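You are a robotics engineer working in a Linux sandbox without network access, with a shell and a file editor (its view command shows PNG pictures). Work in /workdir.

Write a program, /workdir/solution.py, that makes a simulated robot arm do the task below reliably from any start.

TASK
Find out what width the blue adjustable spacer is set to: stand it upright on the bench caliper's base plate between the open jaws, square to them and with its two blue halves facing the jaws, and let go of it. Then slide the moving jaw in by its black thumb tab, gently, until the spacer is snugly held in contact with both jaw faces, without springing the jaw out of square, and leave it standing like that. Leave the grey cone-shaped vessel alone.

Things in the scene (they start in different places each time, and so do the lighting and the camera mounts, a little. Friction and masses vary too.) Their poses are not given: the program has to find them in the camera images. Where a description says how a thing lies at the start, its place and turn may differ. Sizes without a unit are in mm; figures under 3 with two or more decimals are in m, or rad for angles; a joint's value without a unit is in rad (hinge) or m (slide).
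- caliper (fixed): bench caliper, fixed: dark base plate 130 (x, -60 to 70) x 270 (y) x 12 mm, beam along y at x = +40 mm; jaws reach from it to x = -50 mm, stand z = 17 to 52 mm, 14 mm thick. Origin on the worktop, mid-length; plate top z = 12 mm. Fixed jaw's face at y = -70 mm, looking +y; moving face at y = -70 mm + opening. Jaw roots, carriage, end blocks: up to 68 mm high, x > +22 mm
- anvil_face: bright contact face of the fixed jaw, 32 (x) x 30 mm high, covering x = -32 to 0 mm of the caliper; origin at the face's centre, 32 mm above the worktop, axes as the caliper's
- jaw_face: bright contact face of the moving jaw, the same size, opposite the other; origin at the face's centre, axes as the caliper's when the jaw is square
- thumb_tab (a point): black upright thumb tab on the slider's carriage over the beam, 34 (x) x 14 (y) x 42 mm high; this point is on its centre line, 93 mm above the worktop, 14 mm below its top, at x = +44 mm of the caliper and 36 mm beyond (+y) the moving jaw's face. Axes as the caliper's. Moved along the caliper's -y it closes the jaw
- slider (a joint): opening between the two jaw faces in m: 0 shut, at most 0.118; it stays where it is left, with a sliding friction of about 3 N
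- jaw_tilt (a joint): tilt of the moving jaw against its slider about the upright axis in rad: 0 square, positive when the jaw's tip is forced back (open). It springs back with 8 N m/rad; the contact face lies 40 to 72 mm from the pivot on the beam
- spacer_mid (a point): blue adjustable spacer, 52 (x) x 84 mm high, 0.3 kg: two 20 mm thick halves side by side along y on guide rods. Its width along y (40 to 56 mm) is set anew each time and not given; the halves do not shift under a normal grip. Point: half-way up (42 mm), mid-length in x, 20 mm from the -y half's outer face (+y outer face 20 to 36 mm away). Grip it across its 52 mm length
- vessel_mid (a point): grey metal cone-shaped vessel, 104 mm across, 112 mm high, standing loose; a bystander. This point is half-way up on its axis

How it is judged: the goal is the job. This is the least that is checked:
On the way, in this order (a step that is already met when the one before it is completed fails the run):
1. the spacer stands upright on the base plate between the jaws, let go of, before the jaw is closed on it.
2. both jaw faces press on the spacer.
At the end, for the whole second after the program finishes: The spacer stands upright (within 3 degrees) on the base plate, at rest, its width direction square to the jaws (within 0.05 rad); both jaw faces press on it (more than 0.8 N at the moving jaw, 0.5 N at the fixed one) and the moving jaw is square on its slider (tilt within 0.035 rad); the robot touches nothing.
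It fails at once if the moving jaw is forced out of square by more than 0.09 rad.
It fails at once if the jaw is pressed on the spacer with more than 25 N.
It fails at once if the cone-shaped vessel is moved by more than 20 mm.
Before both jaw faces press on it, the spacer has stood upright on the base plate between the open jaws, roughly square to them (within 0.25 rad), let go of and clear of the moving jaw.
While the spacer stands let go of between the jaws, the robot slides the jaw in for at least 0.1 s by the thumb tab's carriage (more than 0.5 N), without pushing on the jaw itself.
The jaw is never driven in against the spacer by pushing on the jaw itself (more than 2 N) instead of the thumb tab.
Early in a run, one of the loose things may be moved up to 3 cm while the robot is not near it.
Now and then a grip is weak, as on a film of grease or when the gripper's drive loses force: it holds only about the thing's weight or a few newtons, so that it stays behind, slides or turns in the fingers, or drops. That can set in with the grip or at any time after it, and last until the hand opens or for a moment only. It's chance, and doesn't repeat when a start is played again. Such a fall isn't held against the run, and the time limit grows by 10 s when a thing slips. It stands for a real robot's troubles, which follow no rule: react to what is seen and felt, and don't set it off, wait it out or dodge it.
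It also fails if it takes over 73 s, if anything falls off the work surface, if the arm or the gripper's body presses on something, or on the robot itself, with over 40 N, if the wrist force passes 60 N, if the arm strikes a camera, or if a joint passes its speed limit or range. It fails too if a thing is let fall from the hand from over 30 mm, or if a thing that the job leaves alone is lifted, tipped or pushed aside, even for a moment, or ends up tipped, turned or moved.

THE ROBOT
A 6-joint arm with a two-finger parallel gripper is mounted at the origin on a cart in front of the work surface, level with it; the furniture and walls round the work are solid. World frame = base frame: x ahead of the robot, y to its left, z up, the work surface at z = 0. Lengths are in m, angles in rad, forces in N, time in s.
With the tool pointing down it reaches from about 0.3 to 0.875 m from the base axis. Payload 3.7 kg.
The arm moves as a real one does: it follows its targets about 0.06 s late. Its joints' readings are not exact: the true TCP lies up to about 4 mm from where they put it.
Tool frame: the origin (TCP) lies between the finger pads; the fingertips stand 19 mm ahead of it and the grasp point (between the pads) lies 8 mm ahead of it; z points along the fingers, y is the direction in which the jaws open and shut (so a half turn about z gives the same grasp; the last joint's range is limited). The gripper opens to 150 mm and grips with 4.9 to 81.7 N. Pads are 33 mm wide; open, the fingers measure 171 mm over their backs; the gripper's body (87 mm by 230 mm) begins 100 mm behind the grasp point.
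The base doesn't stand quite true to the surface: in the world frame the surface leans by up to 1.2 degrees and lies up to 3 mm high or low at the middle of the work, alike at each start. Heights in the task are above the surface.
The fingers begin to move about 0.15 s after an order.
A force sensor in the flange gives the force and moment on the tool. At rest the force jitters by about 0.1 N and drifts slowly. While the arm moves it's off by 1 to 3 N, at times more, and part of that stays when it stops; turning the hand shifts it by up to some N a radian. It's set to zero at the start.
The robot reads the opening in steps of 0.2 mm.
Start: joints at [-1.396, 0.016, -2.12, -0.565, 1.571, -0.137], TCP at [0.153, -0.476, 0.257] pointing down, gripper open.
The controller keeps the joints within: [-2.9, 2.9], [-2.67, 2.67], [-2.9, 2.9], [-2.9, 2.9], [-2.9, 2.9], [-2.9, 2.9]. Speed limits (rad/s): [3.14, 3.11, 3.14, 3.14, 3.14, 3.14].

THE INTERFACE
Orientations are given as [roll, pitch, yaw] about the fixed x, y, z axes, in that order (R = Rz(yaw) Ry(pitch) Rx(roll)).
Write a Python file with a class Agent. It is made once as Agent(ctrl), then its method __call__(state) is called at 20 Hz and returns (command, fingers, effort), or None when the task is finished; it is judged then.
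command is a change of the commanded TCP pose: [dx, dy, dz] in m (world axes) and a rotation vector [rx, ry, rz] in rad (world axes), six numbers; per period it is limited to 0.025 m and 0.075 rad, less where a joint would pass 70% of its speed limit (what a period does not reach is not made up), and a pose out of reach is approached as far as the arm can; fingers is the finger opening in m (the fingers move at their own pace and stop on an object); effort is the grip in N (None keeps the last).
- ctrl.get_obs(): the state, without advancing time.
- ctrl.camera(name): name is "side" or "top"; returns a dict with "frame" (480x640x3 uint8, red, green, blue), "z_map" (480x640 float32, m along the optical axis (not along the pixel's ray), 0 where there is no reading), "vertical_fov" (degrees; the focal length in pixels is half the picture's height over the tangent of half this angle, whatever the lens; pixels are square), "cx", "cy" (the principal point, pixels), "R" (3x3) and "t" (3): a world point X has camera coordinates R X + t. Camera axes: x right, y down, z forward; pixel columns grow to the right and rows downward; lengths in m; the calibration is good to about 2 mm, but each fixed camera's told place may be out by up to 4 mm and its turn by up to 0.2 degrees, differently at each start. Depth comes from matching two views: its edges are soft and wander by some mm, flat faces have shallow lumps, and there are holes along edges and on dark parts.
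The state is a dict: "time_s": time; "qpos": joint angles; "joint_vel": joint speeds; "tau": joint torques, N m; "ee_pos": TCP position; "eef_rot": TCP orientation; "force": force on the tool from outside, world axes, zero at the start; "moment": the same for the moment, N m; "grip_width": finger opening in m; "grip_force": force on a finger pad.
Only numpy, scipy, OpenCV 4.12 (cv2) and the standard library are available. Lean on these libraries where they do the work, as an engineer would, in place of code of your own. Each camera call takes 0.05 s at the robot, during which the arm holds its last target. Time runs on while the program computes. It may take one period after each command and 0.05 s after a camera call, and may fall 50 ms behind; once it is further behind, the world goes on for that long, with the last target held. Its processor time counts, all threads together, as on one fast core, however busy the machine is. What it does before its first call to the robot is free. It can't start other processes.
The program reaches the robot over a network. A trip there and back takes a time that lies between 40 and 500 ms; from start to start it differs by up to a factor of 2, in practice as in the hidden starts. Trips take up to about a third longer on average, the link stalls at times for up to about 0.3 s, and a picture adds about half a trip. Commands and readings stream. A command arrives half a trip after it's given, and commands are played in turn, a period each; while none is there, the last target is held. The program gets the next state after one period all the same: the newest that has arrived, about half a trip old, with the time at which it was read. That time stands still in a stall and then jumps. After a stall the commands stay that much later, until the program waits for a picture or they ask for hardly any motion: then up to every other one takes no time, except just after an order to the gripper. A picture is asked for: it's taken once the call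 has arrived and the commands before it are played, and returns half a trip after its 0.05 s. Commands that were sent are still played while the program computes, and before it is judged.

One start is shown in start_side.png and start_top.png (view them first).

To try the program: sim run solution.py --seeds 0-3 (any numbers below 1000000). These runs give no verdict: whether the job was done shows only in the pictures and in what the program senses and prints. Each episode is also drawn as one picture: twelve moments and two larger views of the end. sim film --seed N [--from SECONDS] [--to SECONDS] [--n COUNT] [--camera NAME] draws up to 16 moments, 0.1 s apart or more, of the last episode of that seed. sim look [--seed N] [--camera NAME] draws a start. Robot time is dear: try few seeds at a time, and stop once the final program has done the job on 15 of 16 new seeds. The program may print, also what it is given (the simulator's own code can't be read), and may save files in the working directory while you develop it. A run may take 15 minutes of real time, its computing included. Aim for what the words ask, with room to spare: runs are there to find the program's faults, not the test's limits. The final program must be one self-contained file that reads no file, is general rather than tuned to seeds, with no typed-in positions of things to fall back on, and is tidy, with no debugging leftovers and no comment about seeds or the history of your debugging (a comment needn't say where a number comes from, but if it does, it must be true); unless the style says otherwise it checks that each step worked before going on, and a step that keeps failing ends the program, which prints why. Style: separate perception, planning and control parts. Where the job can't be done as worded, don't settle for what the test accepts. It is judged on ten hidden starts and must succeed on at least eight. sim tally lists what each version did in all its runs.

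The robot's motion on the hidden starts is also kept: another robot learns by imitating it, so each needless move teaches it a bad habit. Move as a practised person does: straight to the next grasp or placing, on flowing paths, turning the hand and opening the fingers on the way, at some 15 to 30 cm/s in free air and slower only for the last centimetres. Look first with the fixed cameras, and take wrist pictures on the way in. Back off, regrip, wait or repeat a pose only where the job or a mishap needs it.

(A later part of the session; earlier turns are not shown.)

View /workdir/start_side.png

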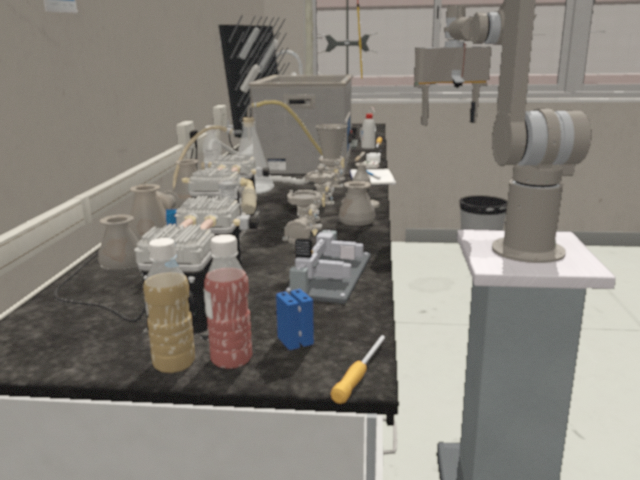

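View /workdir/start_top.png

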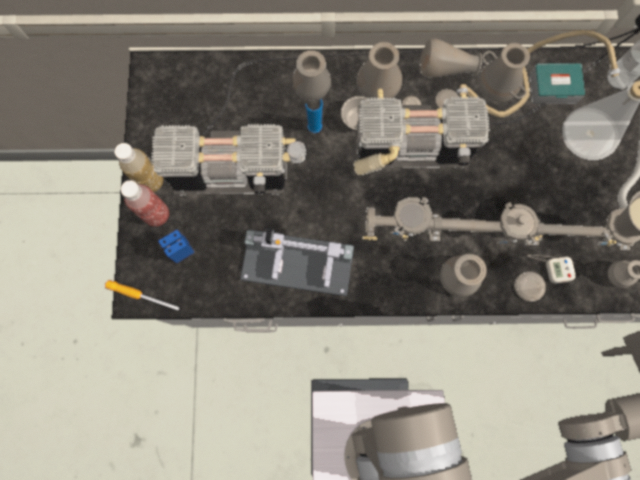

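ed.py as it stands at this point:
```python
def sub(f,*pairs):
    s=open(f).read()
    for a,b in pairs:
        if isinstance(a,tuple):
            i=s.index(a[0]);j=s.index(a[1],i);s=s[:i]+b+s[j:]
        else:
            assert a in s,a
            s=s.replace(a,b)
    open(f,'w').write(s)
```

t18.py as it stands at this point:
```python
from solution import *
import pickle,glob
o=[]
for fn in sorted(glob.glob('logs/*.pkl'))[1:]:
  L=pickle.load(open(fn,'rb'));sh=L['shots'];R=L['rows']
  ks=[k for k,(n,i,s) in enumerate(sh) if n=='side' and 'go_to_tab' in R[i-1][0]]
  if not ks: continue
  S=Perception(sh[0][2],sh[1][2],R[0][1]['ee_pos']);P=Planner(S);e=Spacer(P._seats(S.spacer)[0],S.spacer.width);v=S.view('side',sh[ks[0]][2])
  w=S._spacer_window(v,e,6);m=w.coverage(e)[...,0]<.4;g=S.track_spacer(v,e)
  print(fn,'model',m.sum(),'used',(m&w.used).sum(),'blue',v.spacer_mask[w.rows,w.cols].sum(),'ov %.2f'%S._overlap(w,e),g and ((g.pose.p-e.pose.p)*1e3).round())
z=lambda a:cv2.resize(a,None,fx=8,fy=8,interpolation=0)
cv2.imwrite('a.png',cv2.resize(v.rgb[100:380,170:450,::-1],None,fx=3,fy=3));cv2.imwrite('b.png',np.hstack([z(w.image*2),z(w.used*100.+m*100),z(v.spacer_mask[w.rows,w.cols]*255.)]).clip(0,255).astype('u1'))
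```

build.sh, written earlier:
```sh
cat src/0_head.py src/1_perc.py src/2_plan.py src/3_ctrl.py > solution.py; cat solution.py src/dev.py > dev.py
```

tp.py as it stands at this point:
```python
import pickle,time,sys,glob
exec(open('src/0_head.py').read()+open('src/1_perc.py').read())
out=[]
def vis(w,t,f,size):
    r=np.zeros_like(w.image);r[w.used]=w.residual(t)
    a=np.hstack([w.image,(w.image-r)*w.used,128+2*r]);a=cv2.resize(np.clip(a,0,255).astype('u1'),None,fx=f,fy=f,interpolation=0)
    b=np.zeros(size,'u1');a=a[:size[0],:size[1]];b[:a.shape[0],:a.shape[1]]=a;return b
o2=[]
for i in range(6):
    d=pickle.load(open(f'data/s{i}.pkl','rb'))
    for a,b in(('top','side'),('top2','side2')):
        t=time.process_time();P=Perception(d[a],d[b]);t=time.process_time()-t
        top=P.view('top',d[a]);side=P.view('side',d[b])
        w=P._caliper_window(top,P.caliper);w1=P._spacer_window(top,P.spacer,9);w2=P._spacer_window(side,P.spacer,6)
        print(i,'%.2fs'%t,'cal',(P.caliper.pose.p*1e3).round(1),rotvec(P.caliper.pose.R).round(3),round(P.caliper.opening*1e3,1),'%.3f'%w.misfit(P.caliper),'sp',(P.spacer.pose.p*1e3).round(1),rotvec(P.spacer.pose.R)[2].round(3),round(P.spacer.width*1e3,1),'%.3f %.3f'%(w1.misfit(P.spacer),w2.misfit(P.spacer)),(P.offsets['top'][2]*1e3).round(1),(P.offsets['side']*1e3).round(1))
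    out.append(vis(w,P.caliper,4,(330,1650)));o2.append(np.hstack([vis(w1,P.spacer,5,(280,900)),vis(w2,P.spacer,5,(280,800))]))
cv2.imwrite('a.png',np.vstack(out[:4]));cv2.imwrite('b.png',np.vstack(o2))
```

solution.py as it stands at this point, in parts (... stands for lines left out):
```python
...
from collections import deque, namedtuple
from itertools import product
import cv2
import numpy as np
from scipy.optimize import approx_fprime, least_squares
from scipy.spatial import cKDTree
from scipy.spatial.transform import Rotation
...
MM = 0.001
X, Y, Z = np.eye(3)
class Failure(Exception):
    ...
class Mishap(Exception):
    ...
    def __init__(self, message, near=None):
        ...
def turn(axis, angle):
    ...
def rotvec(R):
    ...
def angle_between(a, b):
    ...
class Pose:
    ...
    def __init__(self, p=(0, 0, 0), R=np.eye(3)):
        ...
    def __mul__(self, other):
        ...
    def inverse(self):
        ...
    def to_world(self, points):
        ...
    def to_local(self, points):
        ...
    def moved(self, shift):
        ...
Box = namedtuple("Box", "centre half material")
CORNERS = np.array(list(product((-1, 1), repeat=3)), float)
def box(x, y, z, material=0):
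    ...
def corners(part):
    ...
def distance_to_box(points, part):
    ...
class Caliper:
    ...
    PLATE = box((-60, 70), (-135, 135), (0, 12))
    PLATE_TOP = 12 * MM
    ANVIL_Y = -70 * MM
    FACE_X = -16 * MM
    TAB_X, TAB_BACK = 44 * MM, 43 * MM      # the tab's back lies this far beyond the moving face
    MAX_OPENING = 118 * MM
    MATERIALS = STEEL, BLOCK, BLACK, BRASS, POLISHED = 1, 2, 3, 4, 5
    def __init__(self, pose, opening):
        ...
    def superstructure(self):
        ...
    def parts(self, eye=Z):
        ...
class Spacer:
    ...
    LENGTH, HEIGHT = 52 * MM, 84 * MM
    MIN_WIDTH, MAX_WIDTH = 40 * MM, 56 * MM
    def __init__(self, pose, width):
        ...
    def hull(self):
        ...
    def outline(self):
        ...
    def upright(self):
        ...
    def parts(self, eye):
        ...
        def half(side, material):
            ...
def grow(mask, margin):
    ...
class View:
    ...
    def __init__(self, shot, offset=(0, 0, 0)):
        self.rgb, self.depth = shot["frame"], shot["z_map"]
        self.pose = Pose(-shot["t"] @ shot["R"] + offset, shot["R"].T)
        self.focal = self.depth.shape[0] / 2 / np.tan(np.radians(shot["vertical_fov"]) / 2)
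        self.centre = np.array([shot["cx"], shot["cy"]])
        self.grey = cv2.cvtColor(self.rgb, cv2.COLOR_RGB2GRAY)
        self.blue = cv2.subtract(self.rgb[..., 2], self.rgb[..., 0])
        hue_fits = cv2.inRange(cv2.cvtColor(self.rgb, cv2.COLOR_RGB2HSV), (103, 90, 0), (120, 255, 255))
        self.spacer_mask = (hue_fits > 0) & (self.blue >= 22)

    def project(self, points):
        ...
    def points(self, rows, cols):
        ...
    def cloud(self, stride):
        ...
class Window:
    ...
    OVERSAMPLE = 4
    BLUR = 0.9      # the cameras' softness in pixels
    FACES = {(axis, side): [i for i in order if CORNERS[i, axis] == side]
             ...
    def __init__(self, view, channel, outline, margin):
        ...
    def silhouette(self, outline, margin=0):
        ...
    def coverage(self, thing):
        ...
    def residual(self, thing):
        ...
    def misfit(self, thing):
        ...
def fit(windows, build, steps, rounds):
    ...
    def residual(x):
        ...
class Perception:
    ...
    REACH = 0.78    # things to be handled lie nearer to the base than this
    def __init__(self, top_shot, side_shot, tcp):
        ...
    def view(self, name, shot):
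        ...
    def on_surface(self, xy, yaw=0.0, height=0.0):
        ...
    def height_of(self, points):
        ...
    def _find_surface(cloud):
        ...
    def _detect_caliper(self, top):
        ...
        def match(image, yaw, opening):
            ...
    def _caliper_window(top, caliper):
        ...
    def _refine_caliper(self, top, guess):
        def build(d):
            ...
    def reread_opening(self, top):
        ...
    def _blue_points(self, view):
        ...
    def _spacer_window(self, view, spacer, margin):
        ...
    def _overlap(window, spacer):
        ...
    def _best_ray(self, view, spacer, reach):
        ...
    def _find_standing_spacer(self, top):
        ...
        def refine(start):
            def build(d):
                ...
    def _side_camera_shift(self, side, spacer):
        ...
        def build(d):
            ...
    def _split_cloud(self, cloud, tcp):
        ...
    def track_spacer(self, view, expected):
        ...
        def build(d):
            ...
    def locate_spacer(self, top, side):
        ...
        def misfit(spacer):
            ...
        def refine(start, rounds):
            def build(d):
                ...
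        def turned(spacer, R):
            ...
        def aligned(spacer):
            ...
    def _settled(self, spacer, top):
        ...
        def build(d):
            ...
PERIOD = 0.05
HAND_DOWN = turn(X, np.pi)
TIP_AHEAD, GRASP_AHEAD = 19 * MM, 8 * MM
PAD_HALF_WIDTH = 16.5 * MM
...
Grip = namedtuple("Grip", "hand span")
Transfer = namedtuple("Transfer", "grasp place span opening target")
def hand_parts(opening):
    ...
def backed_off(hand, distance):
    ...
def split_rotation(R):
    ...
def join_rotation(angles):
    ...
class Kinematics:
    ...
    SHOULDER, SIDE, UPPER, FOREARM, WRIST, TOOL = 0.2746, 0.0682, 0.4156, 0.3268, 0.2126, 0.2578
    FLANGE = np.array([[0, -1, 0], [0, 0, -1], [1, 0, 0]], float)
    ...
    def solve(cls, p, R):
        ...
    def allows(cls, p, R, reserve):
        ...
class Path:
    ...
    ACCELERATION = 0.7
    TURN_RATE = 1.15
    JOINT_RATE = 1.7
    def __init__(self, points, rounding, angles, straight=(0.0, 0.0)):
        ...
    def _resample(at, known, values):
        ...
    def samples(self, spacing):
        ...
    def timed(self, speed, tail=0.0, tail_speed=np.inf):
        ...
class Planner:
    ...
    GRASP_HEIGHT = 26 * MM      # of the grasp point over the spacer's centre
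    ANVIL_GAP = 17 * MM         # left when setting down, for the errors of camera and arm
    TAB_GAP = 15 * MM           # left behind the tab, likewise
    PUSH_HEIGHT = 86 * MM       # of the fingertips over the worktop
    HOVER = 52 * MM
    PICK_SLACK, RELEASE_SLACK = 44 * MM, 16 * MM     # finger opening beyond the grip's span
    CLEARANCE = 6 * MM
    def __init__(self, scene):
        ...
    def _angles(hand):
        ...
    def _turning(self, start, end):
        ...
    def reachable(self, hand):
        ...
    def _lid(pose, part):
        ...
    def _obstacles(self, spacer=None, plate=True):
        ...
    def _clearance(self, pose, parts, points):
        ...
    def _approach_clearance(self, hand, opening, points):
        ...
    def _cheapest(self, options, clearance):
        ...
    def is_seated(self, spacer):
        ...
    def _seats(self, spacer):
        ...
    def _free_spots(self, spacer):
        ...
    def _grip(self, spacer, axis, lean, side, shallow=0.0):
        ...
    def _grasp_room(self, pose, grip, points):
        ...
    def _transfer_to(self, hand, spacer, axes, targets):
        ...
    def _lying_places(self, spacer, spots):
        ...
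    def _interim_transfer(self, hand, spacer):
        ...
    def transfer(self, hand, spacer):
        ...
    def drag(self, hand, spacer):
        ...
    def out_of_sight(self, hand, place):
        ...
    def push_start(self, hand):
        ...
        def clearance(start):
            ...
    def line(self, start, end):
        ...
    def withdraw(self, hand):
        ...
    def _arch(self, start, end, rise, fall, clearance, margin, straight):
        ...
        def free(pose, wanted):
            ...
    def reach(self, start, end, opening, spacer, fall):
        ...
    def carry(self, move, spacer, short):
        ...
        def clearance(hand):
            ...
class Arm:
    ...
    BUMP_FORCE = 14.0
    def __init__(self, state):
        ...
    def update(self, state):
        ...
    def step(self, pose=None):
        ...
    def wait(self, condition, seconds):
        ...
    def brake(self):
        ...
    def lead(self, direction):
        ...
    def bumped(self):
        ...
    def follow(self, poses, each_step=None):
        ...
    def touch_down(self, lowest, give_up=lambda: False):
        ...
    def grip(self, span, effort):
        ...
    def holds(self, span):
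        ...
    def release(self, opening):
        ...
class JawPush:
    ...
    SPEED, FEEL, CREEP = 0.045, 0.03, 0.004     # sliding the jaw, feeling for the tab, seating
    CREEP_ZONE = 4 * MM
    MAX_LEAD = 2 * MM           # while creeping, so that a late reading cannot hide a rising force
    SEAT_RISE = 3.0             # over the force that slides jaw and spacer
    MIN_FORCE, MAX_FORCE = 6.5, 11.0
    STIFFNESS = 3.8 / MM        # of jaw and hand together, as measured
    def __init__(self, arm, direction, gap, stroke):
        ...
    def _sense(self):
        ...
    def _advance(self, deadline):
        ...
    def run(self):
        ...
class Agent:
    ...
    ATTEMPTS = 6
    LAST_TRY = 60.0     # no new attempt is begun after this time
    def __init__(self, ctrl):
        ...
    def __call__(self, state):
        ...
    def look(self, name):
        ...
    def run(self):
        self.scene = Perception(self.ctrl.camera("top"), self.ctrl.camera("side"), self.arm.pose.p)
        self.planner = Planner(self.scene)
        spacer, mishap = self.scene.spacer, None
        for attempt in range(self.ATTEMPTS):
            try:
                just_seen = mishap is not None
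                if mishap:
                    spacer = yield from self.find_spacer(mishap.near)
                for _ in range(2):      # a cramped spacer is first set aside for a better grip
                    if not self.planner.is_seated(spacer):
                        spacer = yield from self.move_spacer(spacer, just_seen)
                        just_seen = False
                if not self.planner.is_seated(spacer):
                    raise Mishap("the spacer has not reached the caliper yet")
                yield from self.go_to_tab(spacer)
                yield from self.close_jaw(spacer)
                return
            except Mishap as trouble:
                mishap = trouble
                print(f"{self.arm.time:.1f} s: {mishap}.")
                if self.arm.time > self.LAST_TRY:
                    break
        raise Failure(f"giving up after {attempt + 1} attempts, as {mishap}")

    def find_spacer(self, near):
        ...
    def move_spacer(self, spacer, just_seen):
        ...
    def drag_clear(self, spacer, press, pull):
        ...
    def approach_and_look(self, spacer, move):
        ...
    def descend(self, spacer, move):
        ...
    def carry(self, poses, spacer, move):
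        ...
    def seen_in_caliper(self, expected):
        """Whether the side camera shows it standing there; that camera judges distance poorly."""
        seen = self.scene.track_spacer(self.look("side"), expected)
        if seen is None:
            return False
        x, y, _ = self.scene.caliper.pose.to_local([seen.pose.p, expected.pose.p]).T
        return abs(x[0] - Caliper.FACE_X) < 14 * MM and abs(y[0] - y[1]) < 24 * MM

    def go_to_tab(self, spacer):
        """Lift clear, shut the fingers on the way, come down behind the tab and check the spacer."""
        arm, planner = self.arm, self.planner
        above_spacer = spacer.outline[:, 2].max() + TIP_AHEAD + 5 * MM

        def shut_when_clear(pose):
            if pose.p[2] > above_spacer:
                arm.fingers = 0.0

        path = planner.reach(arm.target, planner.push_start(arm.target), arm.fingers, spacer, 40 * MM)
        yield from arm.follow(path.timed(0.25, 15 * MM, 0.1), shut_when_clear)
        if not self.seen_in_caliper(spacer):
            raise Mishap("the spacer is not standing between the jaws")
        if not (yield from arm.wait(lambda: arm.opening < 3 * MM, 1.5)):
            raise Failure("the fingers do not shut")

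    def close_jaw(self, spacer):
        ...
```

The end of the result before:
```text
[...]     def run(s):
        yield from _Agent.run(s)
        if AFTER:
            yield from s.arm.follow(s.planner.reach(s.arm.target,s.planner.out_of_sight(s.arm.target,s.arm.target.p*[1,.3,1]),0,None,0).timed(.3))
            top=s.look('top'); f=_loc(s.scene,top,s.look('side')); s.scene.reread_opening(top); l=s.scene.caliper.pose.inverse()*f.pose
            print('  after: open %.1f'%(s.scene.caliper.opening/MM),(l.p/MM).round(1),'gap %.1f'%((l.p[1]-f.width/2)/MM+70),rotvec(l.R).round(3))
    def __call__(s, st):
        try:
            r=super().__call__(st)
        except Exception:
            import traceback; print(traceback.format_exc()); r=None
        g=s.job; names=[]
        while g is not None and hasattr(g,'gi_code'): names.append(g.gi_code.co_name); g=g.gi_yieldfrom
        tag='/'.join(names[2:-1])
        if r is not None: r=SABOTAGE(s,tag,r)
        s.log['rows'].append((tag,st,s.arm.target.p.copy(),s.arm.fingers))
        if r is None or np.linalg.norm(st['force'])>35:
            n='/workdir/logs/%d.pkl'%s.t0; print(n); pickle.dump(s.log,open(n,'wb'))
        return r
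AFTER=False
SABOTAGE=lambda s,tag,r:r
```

```bash
cd /workdir && cat > t19.py <<'E'
from solution import *
import pickle,glob
L=pickle.load(open('logs/1799221269417.pkl','rb'));sh=L['shots'];R=L['rows']
print([(n,i) for n,i,s in sh])
ks=[k for k,(n,i,s) in enumerate(sh) if n=='side' and 'go_to_tab' in R[i-1][0]]
S=Perception(sh[0][2],sh[1][2],R[0][1]['ee_pos']);P=Planner(S);e=Spacer(P._seats(S.spacer)[0],S.spacer.width);v=S.view('side',sh[ks[0]][2])
w=S._spacer_window(v,e,25);m=w.coverage(e)[...,0]<.2
rgb=v.rgb[w.rows,w.cols];hsv=cv2.cvtColor(rgb,cv2.COLOR_RGB2HSV);b=v.blue[w.rows,w.cols]
for nm,k in(('in',m),('out',~grow(m,2))):
  print(nm,[np.percentile(a[k],[5,25,50,75,95,99]).tolist() for a in (hsv[...,0],hsv[...,1],hsv[...,2],b)])
z=lambda a:cv2.resize(a,None,fx=5,fy=5,interpolation=0)
c=lambda a:np.dstack([a]*3).astype('u1')
ims=[rgb[...,::-1],c(v.spacer_mask[w.rows,w.cols]*255),c(((hsv[...,0]>=103)&(hsv[...,0]<=122)&(hsv[...,1]>=60)&(b>=18))*255)]
cv2.imwrite('a.png',np.hstack([z(i) for i in ims]))
E
OMP_NUM_THREADS=1 python3 t19.py; ls logs | wc -l
```

View /workdir/a.png

```text
[('top', 0), ('side', 0), ('side', 79), ('side', 216), ('top', 252), ('side', 252), ('side', 292), ('top', 328), ('side', 328), ('side', 368), ('top', 404), ('side', 404), ('side', 444), ('top', 480), ('side', 480), ('side', 520), ('top', 556), ('side', 556), ('side', 596)]
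in [[10.0, 20.0, 110.0, 111.0, 120.0, 150.0], [8.0, 16.0, 67.0, 82.0, 106.0, 112.0], [99.0, 103.0, 108.0, 126.0, 147.3499999999999, 160.0], [0.0, 0.0, 26.0, 33.0, 55.34999999999991, 61.0]]
out [[8.0, 15.0, 17.0, 20.0, 150.0, 170.0], [5.0, 13.0, 28.0, 33.0, 39.0, 42.0], [68.0, 78.0, 100.0, 116.0, 138.69999999999982, 155.0], [0.0, 0.0, 0.0, 0.0, 0.0, 2.0]]
21
```

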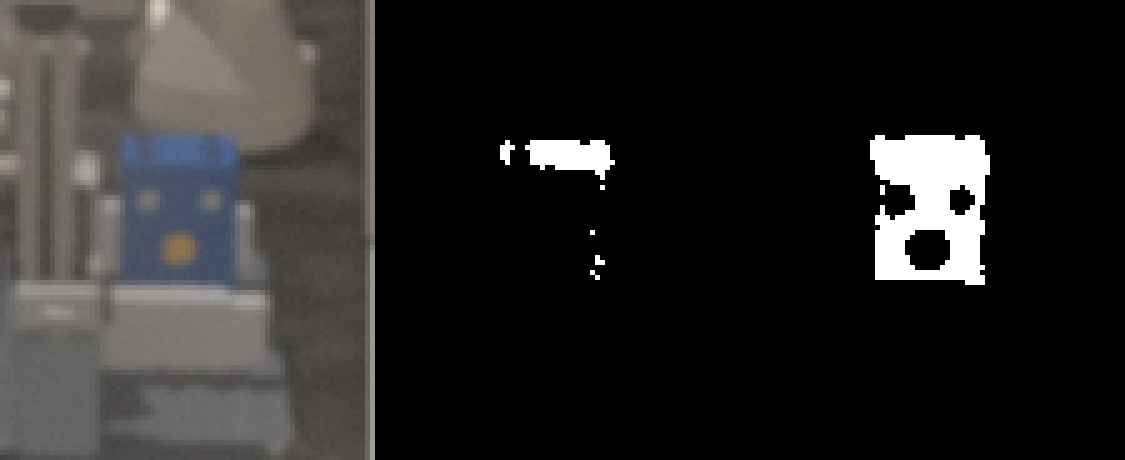

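```bash
cd /workdir && cat > t20.py <<'E'
from solution import *
import pickle,glob
tiles=[]
def M(v,s,b):
  hsv=cv2.cvtColor(v.rgb,cv2.COLOR_RGB2HSV);return (cv2.inRange(hsv,(103,s,0),(120,255,255))>0)&(v.blue>=b)
for fn in sorted(glob.glob('logs/*.pkl')):
  L=pickle.load(open(fn,'rb'));sh=L['shots'];R=L['rows']
  if len(sh)<2: continue
  try: S=Perception(sh[0][2],sh[1][2],R[0][1]['ee_pos'])
  except Exception as e: print(fn,e);continue
  o=[]
  for n,i,s in sh[:2]:
    v=S.view(n,s);w=Window(v,v.blue,np.vstack([S.spacer.outline,S.caliper.pose.to_world(corners(Caliper.PLATE))]),15)
    out=~w.silhouette(S.spacer.outline,4);ins=w.coverage(S.spacer)[...,0]<.1
    hsv=cv2.cvtColor(v.rgb,cv2.COLOR_RGB2HSV)[w.rows,w.cols]
    o.append((n,[int((M(v,*t)[w.rows,w.cols]&out).sum()) for t in((90,22),(70,20),(60,18),(50,16))],'S in',np.percentile(hsv[...,1][ins],[20,50]).astype(int).tolist(),'b in',np.percentile(w.image[ins],[20,50]).astype(int).tolist(),'b out',np.percentile(w.image[out],[50,95]).astype(int).tolist()))
  print(fn[-10:],*o)
E
OMP_NUM_THREADS=1 python3 t20.py
```

```text
217761.pkl ('top', [0, 0, 0, 4], 'S in', [162, 173], 'b in', [71, 100], 'b out', [0, 3]) ('side', [0, 0, 0, 0], 'S in', [154, 158], 'b in', [72, 74], 'b out', [0, 3])
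276232.pkl ('top', [0, 0, 0, 0], 'S in', [160, 171], 'b in', [53, 86], 'b out', [0, 4]) ('side', [0, 0, 0, 0], 'S in', [149, 152], 'b in', [71, 74], 'b out', [0, 2])
276793.pkl ('top', [0, 0, 0, 2], 'S in', [162, 175], 'b in', [57, 104], 'b out', [0, 6]) ('side', [0, 0, 0, 0], 'S in', [153, 157], 'b in', [63, 65], 'b out', [0, 2])
281039.pkl ('top', [0, 0, 0, 0], 'S in', [166, 175], 'b in', [66, 106], 'b out', [0, 8]) ('side', [0, 0, 1, 1], 'S in', [154, 160], 'b in', [70, 81], 'b out', [0, 7])
451234.pkl ('top', [0, 0, 0, 0], 'S in', [164, 180], 'b in', [55, 111], 'b out', [0, 5]) ('side', [0, 4, 5, 6], 'S in', [134, 137], 'b in', [62, 63], 'b out', [0, 1])
493230.pkl ('top', [0, 0, 0, 2], 'S in', [163, 181], 'b in', [49, 116], 'b out', [0, 1]) ('side', [0, 0, 0, 0], 'S in', [156, 161], 'b in', [61, 63], 'b out', [0, 0])
024455.pkl ('top', [0, 1, 4, 5], 'S in', [167, 177], 'b in', [74, 110], 'b out', [0, 4]) ('side', [0, 1, 2, 4], 'S in', [127, 130], 'b in', [77, 81], 'b out', [0, 0])
064523.pkl ('top', [0, 0, 0, 0], 'S in', [166, 180], 'b in', [60, 120], 'b out', [0, 8]) ('side', [0, 0, 0, 0], 'S in', [152, 159], 'b in', [54, 57], 'b out', [0, 6])
109769.pkl ('top', [0, 0, 0, 2], 'S in', [136, 163], 'b in', [48, 98], 'b out', [0, 8]) ('side', [0, 0, 0, 0], 'S in', [154, 160], 'b in', [67, 69], 'b out', [0, 4])
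526408.pkl ('top', [0, 1, 4, 5], 'S in', [167, 177], 'b in', [74, 110], 'b out', [0, 4]) ('side', [0, 1, 2, 4], 'S in', [127, 130], 'b in', [77, 81], 'b out', [0, 0])
590678.pkl ('top', [0, 0, 0, 2], 'S in', [136, 163], 'b in', [48, 98], 'b out', [0, 8]) ('side', [0, 0, 0, 0], 'S in', [154, 160], 'b in', [67, 69], 'b out', [0, 4])
620002.pkl ('top', [0, 0, 0, 0], 'S in', [163, 172], 'b in', [72, 96], 'b out', [0, 2]) ('side', [0, 0, 0, 0], 'S in', [152, 156], 'b in', [71, 72], 'b out', [0, 0])
620052.pkl ('top', [0, 0, 0, 0], 'S in', [105, 145], 'b in', [35, 79], 'b out', [0, 3]) ('side', [0, 0, 0, 0], 'S in', [150, 159], 'b in', [55, 64], 'b out', [0, 3])
915637.pkl ('top', [0, 0, 0, 2], 'S in', [136, 163], 'b in', [48, 98], 'b out', [0, 8]) ('side', [0, 0, 0, 0], 'S in', [154, 160], 'b in', [67, 69], 'b out', [0, 4])
950676.pkl ('top', [0, 0, 0, 0], 'S in', [163, 172], 'b in', [72, 96], 'b out', [0, 2]) ('side', [0, 0, 0, 0], 'S in', [152, 156], 'b in', [71, 72], 'b out', [0, 0])
047896.pkl ('top', [0, 0, 0, 2], 'S in', [136, 163], 'b in', [48, 98], 'b out', [0, 8]) ('side', [0, 0, 0, 0], 'S in', [154, 160], 'b in', [67, 69], 'b out', [0, 4])
149517.pkl ('top', [0, 0, 0, 0], 'S in', [110, 153], 'b in', [29, 68], 'b out', [0, 0]) ('side', [0, 0, 0, 0], 'S in', [151, 155], 'b in', [62, 64], 'b out', [0, 0])
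014380.pkl ('top', [0, 0, 0, 0], 'S in', [149, 168], 'b in', [46, 86], 'b out', [0, 2]) ('side', [0, 0, 0, 0], 'S in', [129, 138], 'b in', [44, 52], 'b out', [0, 0])
022076.pkl ('top', [0, 0, 0, 0], 'S in', [164, 179], 'b in', [62, 109], 'b out', [0, 2]) ('side', [0, 1, 2, 2], 'S in', [150, 160], 'b in', [68, 80], 'b out', [0, 3])
070863.pkl ('top', [0, 0, 0, 2], 'S in', [163, 179], 'b in', [51, 84], 'b out', [0, 0]) ('side', [0, 3, 4, 5], 'S in', [129, 132], 'b in', [67, 68], 'b out', [0, 0])
269417.pkl ('top', [0, 0, 0, 0], 'S in', [149, 168], 'b in', [46, 86], 'b out', [0, 2]) ('side', [0, 0, 0, 0], 'S in', [129, 138], 'b in', [44, 52], 'b out', [0, 0])
```

```bash
cd /workdir && python3 - <<'E'
from ed import sub
sub('src/1_perc.py',
('''(103, 90, 0), (120, 255, 255))
        self.spacer_mask = (hue_fits > 0) & (self.blue >= 22)
''','''(103, 50, 0), (120, 255, 255))
        painted = ((hue_fits > 0) & (self.blue >= 16)).astype(np.uint8)
        # Filling each patch covers the rod ends and the screw that show in the spacer's faces.
        patches, _ = cv2.findContours(painted, cv2.RETR_EXTERNAL, cv2.CHAIN_APPROX_SIMPLE)
        self.spacer_mask = cv2.drawContours(painted, patches, -1, 1, cv2.FILLED) > 0
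'''))
sub('src/3_ctrl.py',
("yield from self.go_to_tab(spacer)","yield from self.go_to_tab(spacer, just_seen)"),
("def go_to_tab(self, spacer):","def go_to_tab(self, spacer, just_seen):"),
("        if not self.seen_in_caliper(spacer):\n            raise Mishap","        if not (just_seen or self.seen_in_caliper(spacer)):\n            raise Mishap"))
E
cp solution.py sol_prev.py; sh build.sh; OMP_NUM_THREADS=1 python3 t18.py
cat > t21.py <<'E'
import solution as N, sol_prev as O, pickle,glob,numpy as np,time
for fn in sorted(glob.glob('logs/*.pkl')):
  L=pickle.load(open(fn,'rb'));sh=L['shots'];R=L['rows']
  r=[]
  for m in (O,N):
    t=time.time();S=m.Perception(sh[0][2],sh[1][2],R[0][1]['ee_pos']);t=time.time()-t
    top=S.view('top',sh[0][2]);ov=S._overlap(S._spacer_window(top,S.spacer,9),S.spacer)
    f=S.track_spacer(S.view('side',sh[2][2]),S.spacer) if len(sh)>2 else None
    r.append((S,f,ov,t))
  a,b=r
  print(fn[-10:],'dp',((a[0].spacer.pose.p-b[0].spacer.pose.p)*1e3).round(1),'dw %.1f'%((a[0].spacer.width-b[0].spacer.width)*1e3),'cal',((a[0].caliper.pose.p-b[0].caliper.pose.p)*1e3).round(1),'ov %.2f %.2f'%(a[2],b[2]),'trk',a[1] and b[1] and ((a[1].pose.p-b[1].pose.p)*1e3).round(1),bool(a[1]),bool(b[1]),'t %.2f'%b[3])
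E
OMP_NUM_THREADS=1 python3 t21.py
```

```text
logs/1799218276232.pkl model 1037 used 741 blue 802 ov 0.99 [-2.  8. -0.]
logs/1799218276793.pkl model 842 used 550 blue 625 ov 0.99 [-2.  1.  0.]
logs/1799218281039.pkl model 1176 used 849 blue 984 ov 0.95 [ 2. -7.  0.]
logs/1799218451234.pkl model 1180 used 842 blue 1040 ov 0.99 [-2.  2.  0.]
logs/1799218493230.pkl model 1025 used 647 blue 770 ov 0.99 [ 0.  2. -0.]
logs/1799219064523.pkl model 1271 used 962 blue 1054 ov 0.98 [ 3.  8. -0.]
logs/1799219526408.pkl model 1401 used 1000 blue 1008 ov 0.99 [-2.  7. -0.]
logs/1799219620002.pkl model 956 used 678 blue 722 ov 0.97 [ 2.  2. -0.]
logs/1799219620052.pkl model 1324 used 984 blue 1183 ov 0.98 [-2.  1.  0.]
logs/1799219950676.pkl model 956 used 677 blue 709 ov 0.96 [ 1. 10. -0.]
logs/1799220047896.pkl model 1278 used 851 blue 988 ov 1.00 [ 2.  3. -0.]
logs/1799220149517.pkl model 1107 used 682 blue 838 ov 0.99 [-2.  7. -0.]
logs/1799221022076.pkl model 1277 used 979 blue 1107 ov 0.99 [ 0. -1.  0.]
logs/1799221070863.pkl model 1251 used 862 blue 1000 ov 0.96 [-1. -8.  0.]
logs/1799221269417.pkl model 916 used 642 blue 654 ov 0.96 [ 4.  9. -0.]
217761.pkl dp [-0.  0. -0.] dw 0.2 cal [-0.  0.  0.] ov 0.99 0.99 trk [-0.  -0.1  0. ] True True t 0.80
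276232.pkl dp [ 0.  0. -0.] dw 0.0 cal [ 0.  0. -0.] ov 1.00 1.00 trk [ 0.1  0.  -0. ] True True t 0.76
276793.pkl dp [ 0.  0. -0.] dw -0.2 cal [ 0.  0. -0.] ov 1.00 0.99 trk [-0.   0.2 -0. ] True True t 0.65
281039.pkl dp [ 0.1 -0.   0. ] dw -0.1 cal [ 0.1  0.  -0. ] ov 1.00 0.99 trk [ 0.1  0.1 -0. ] True True t 0.76
451234.pkl dp [ 0.  0. -0.] dw 0.1 cal [ 0.  0. -0.] ov 1.00 0.98 trk [ 0.   0.2 -0. ] True True t 0.73
493230.pkl dp [ 0.  0. -0.] dw 0.0 cal [ 0.  0. -0.] ov 1.00 0.99 trk [ 0.  0. -0.] True True t 0.70
024455.pkl dp [ 0. -0.  0.] dw -0.0 cal [-0. -0.  0.] ov 1.00 0.98 trk [-0.  -0.2  0. ] True True t 0.67
064523.pkl dp [-0.  0. -0.] dw 0.0 cal [-0. -0.  0.] ov 1.00 0.98 trk [ 0.   0.2 -0. ] True True t 0.74
109769.pkl dp [ 0.  -0.1  0. ] dw -0.0 cal [ 0. -0.  0.] ov 0.99 1.00 trk [-0. -4.  0.] True True t 0.73
526408.pkl dp [ 0. -0.  0.] dw -0.0 cal [-0. -0.  0.] ov 1.00 0.98 trk [ 0.  -0.3  0. ] True True t 0.77
590678.pkl dp [ 0.  -0.1  0. ] dw -0.0 cal [ 0. -0.  0.] ov 0.99 1.00 trk [-0.2  2.3 -0. ] True True t 0.69
620002.pkl dp [0. 0. 0.] dw 0.0 cal [ 0. -0.  0.] ov 1.00 0.99 trk [-0.1  0.   0. ] True True t 0.73
620052.pkl dp [ 0.  0. -0.] dw 0.0 cal [-0. -0.  0.] ov 1.00 1.00 trk [-0.   0.2 -0. ] True True t 0.77
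915637.pkl dp [ 0.  -0.1  0. ] dw -0.0 cal [ 0. -0.  0.] ov 0.99 1.00 trk [-0.  -3.6  0. ] True True t 0.73
950676.pkl dp [0. 0. 0.] dw 0.0 cal [ 0. -0.  0.] ov 1.00 0.99 trk [-0. -0.  0.] True True t 0.72
047896.pkl dp [ 0.  -0.1  0. ] dw -0.0 cal [ 0. -0.  0.] ov 0.99 1.00 trk [ 0.  -3.7  0. ] True True t 0.69
149517.pkl dp [-0.1 -0.   0. ] dw 0.3 cal [-0.1  0.   0. ] ov 1.00 1.00 trk [-0.1 -0.2  0. ] True True t 0.70
014380.pkl dp [-0.  0. -0.] dw -0.0 cal [-0. -0.  0.] ov 0.98 0.99 trk None False False t 0.73
022076.pkl dp [ 0.  0. -0.] dw 0.0 cal [-0. -0.  0.] ov 0.99 0.98 trk [ 0.  -0.2  0. ] True True t 0.98
070863.pkl dp [ 0.2  0.  -0. ] dw 0.0 cal [ 0.2  0.  -0. ] ov 0.99 0.99 trk [-0.9  3.3 -0. ] True True t 0.76
269417.pkl dp [-0.  0. -0.] dw -0.0 cal [-0. -0.  0.] ov 0.98 0.99 trk [ 0.   0.4 -0. ] True True t 0.70
```

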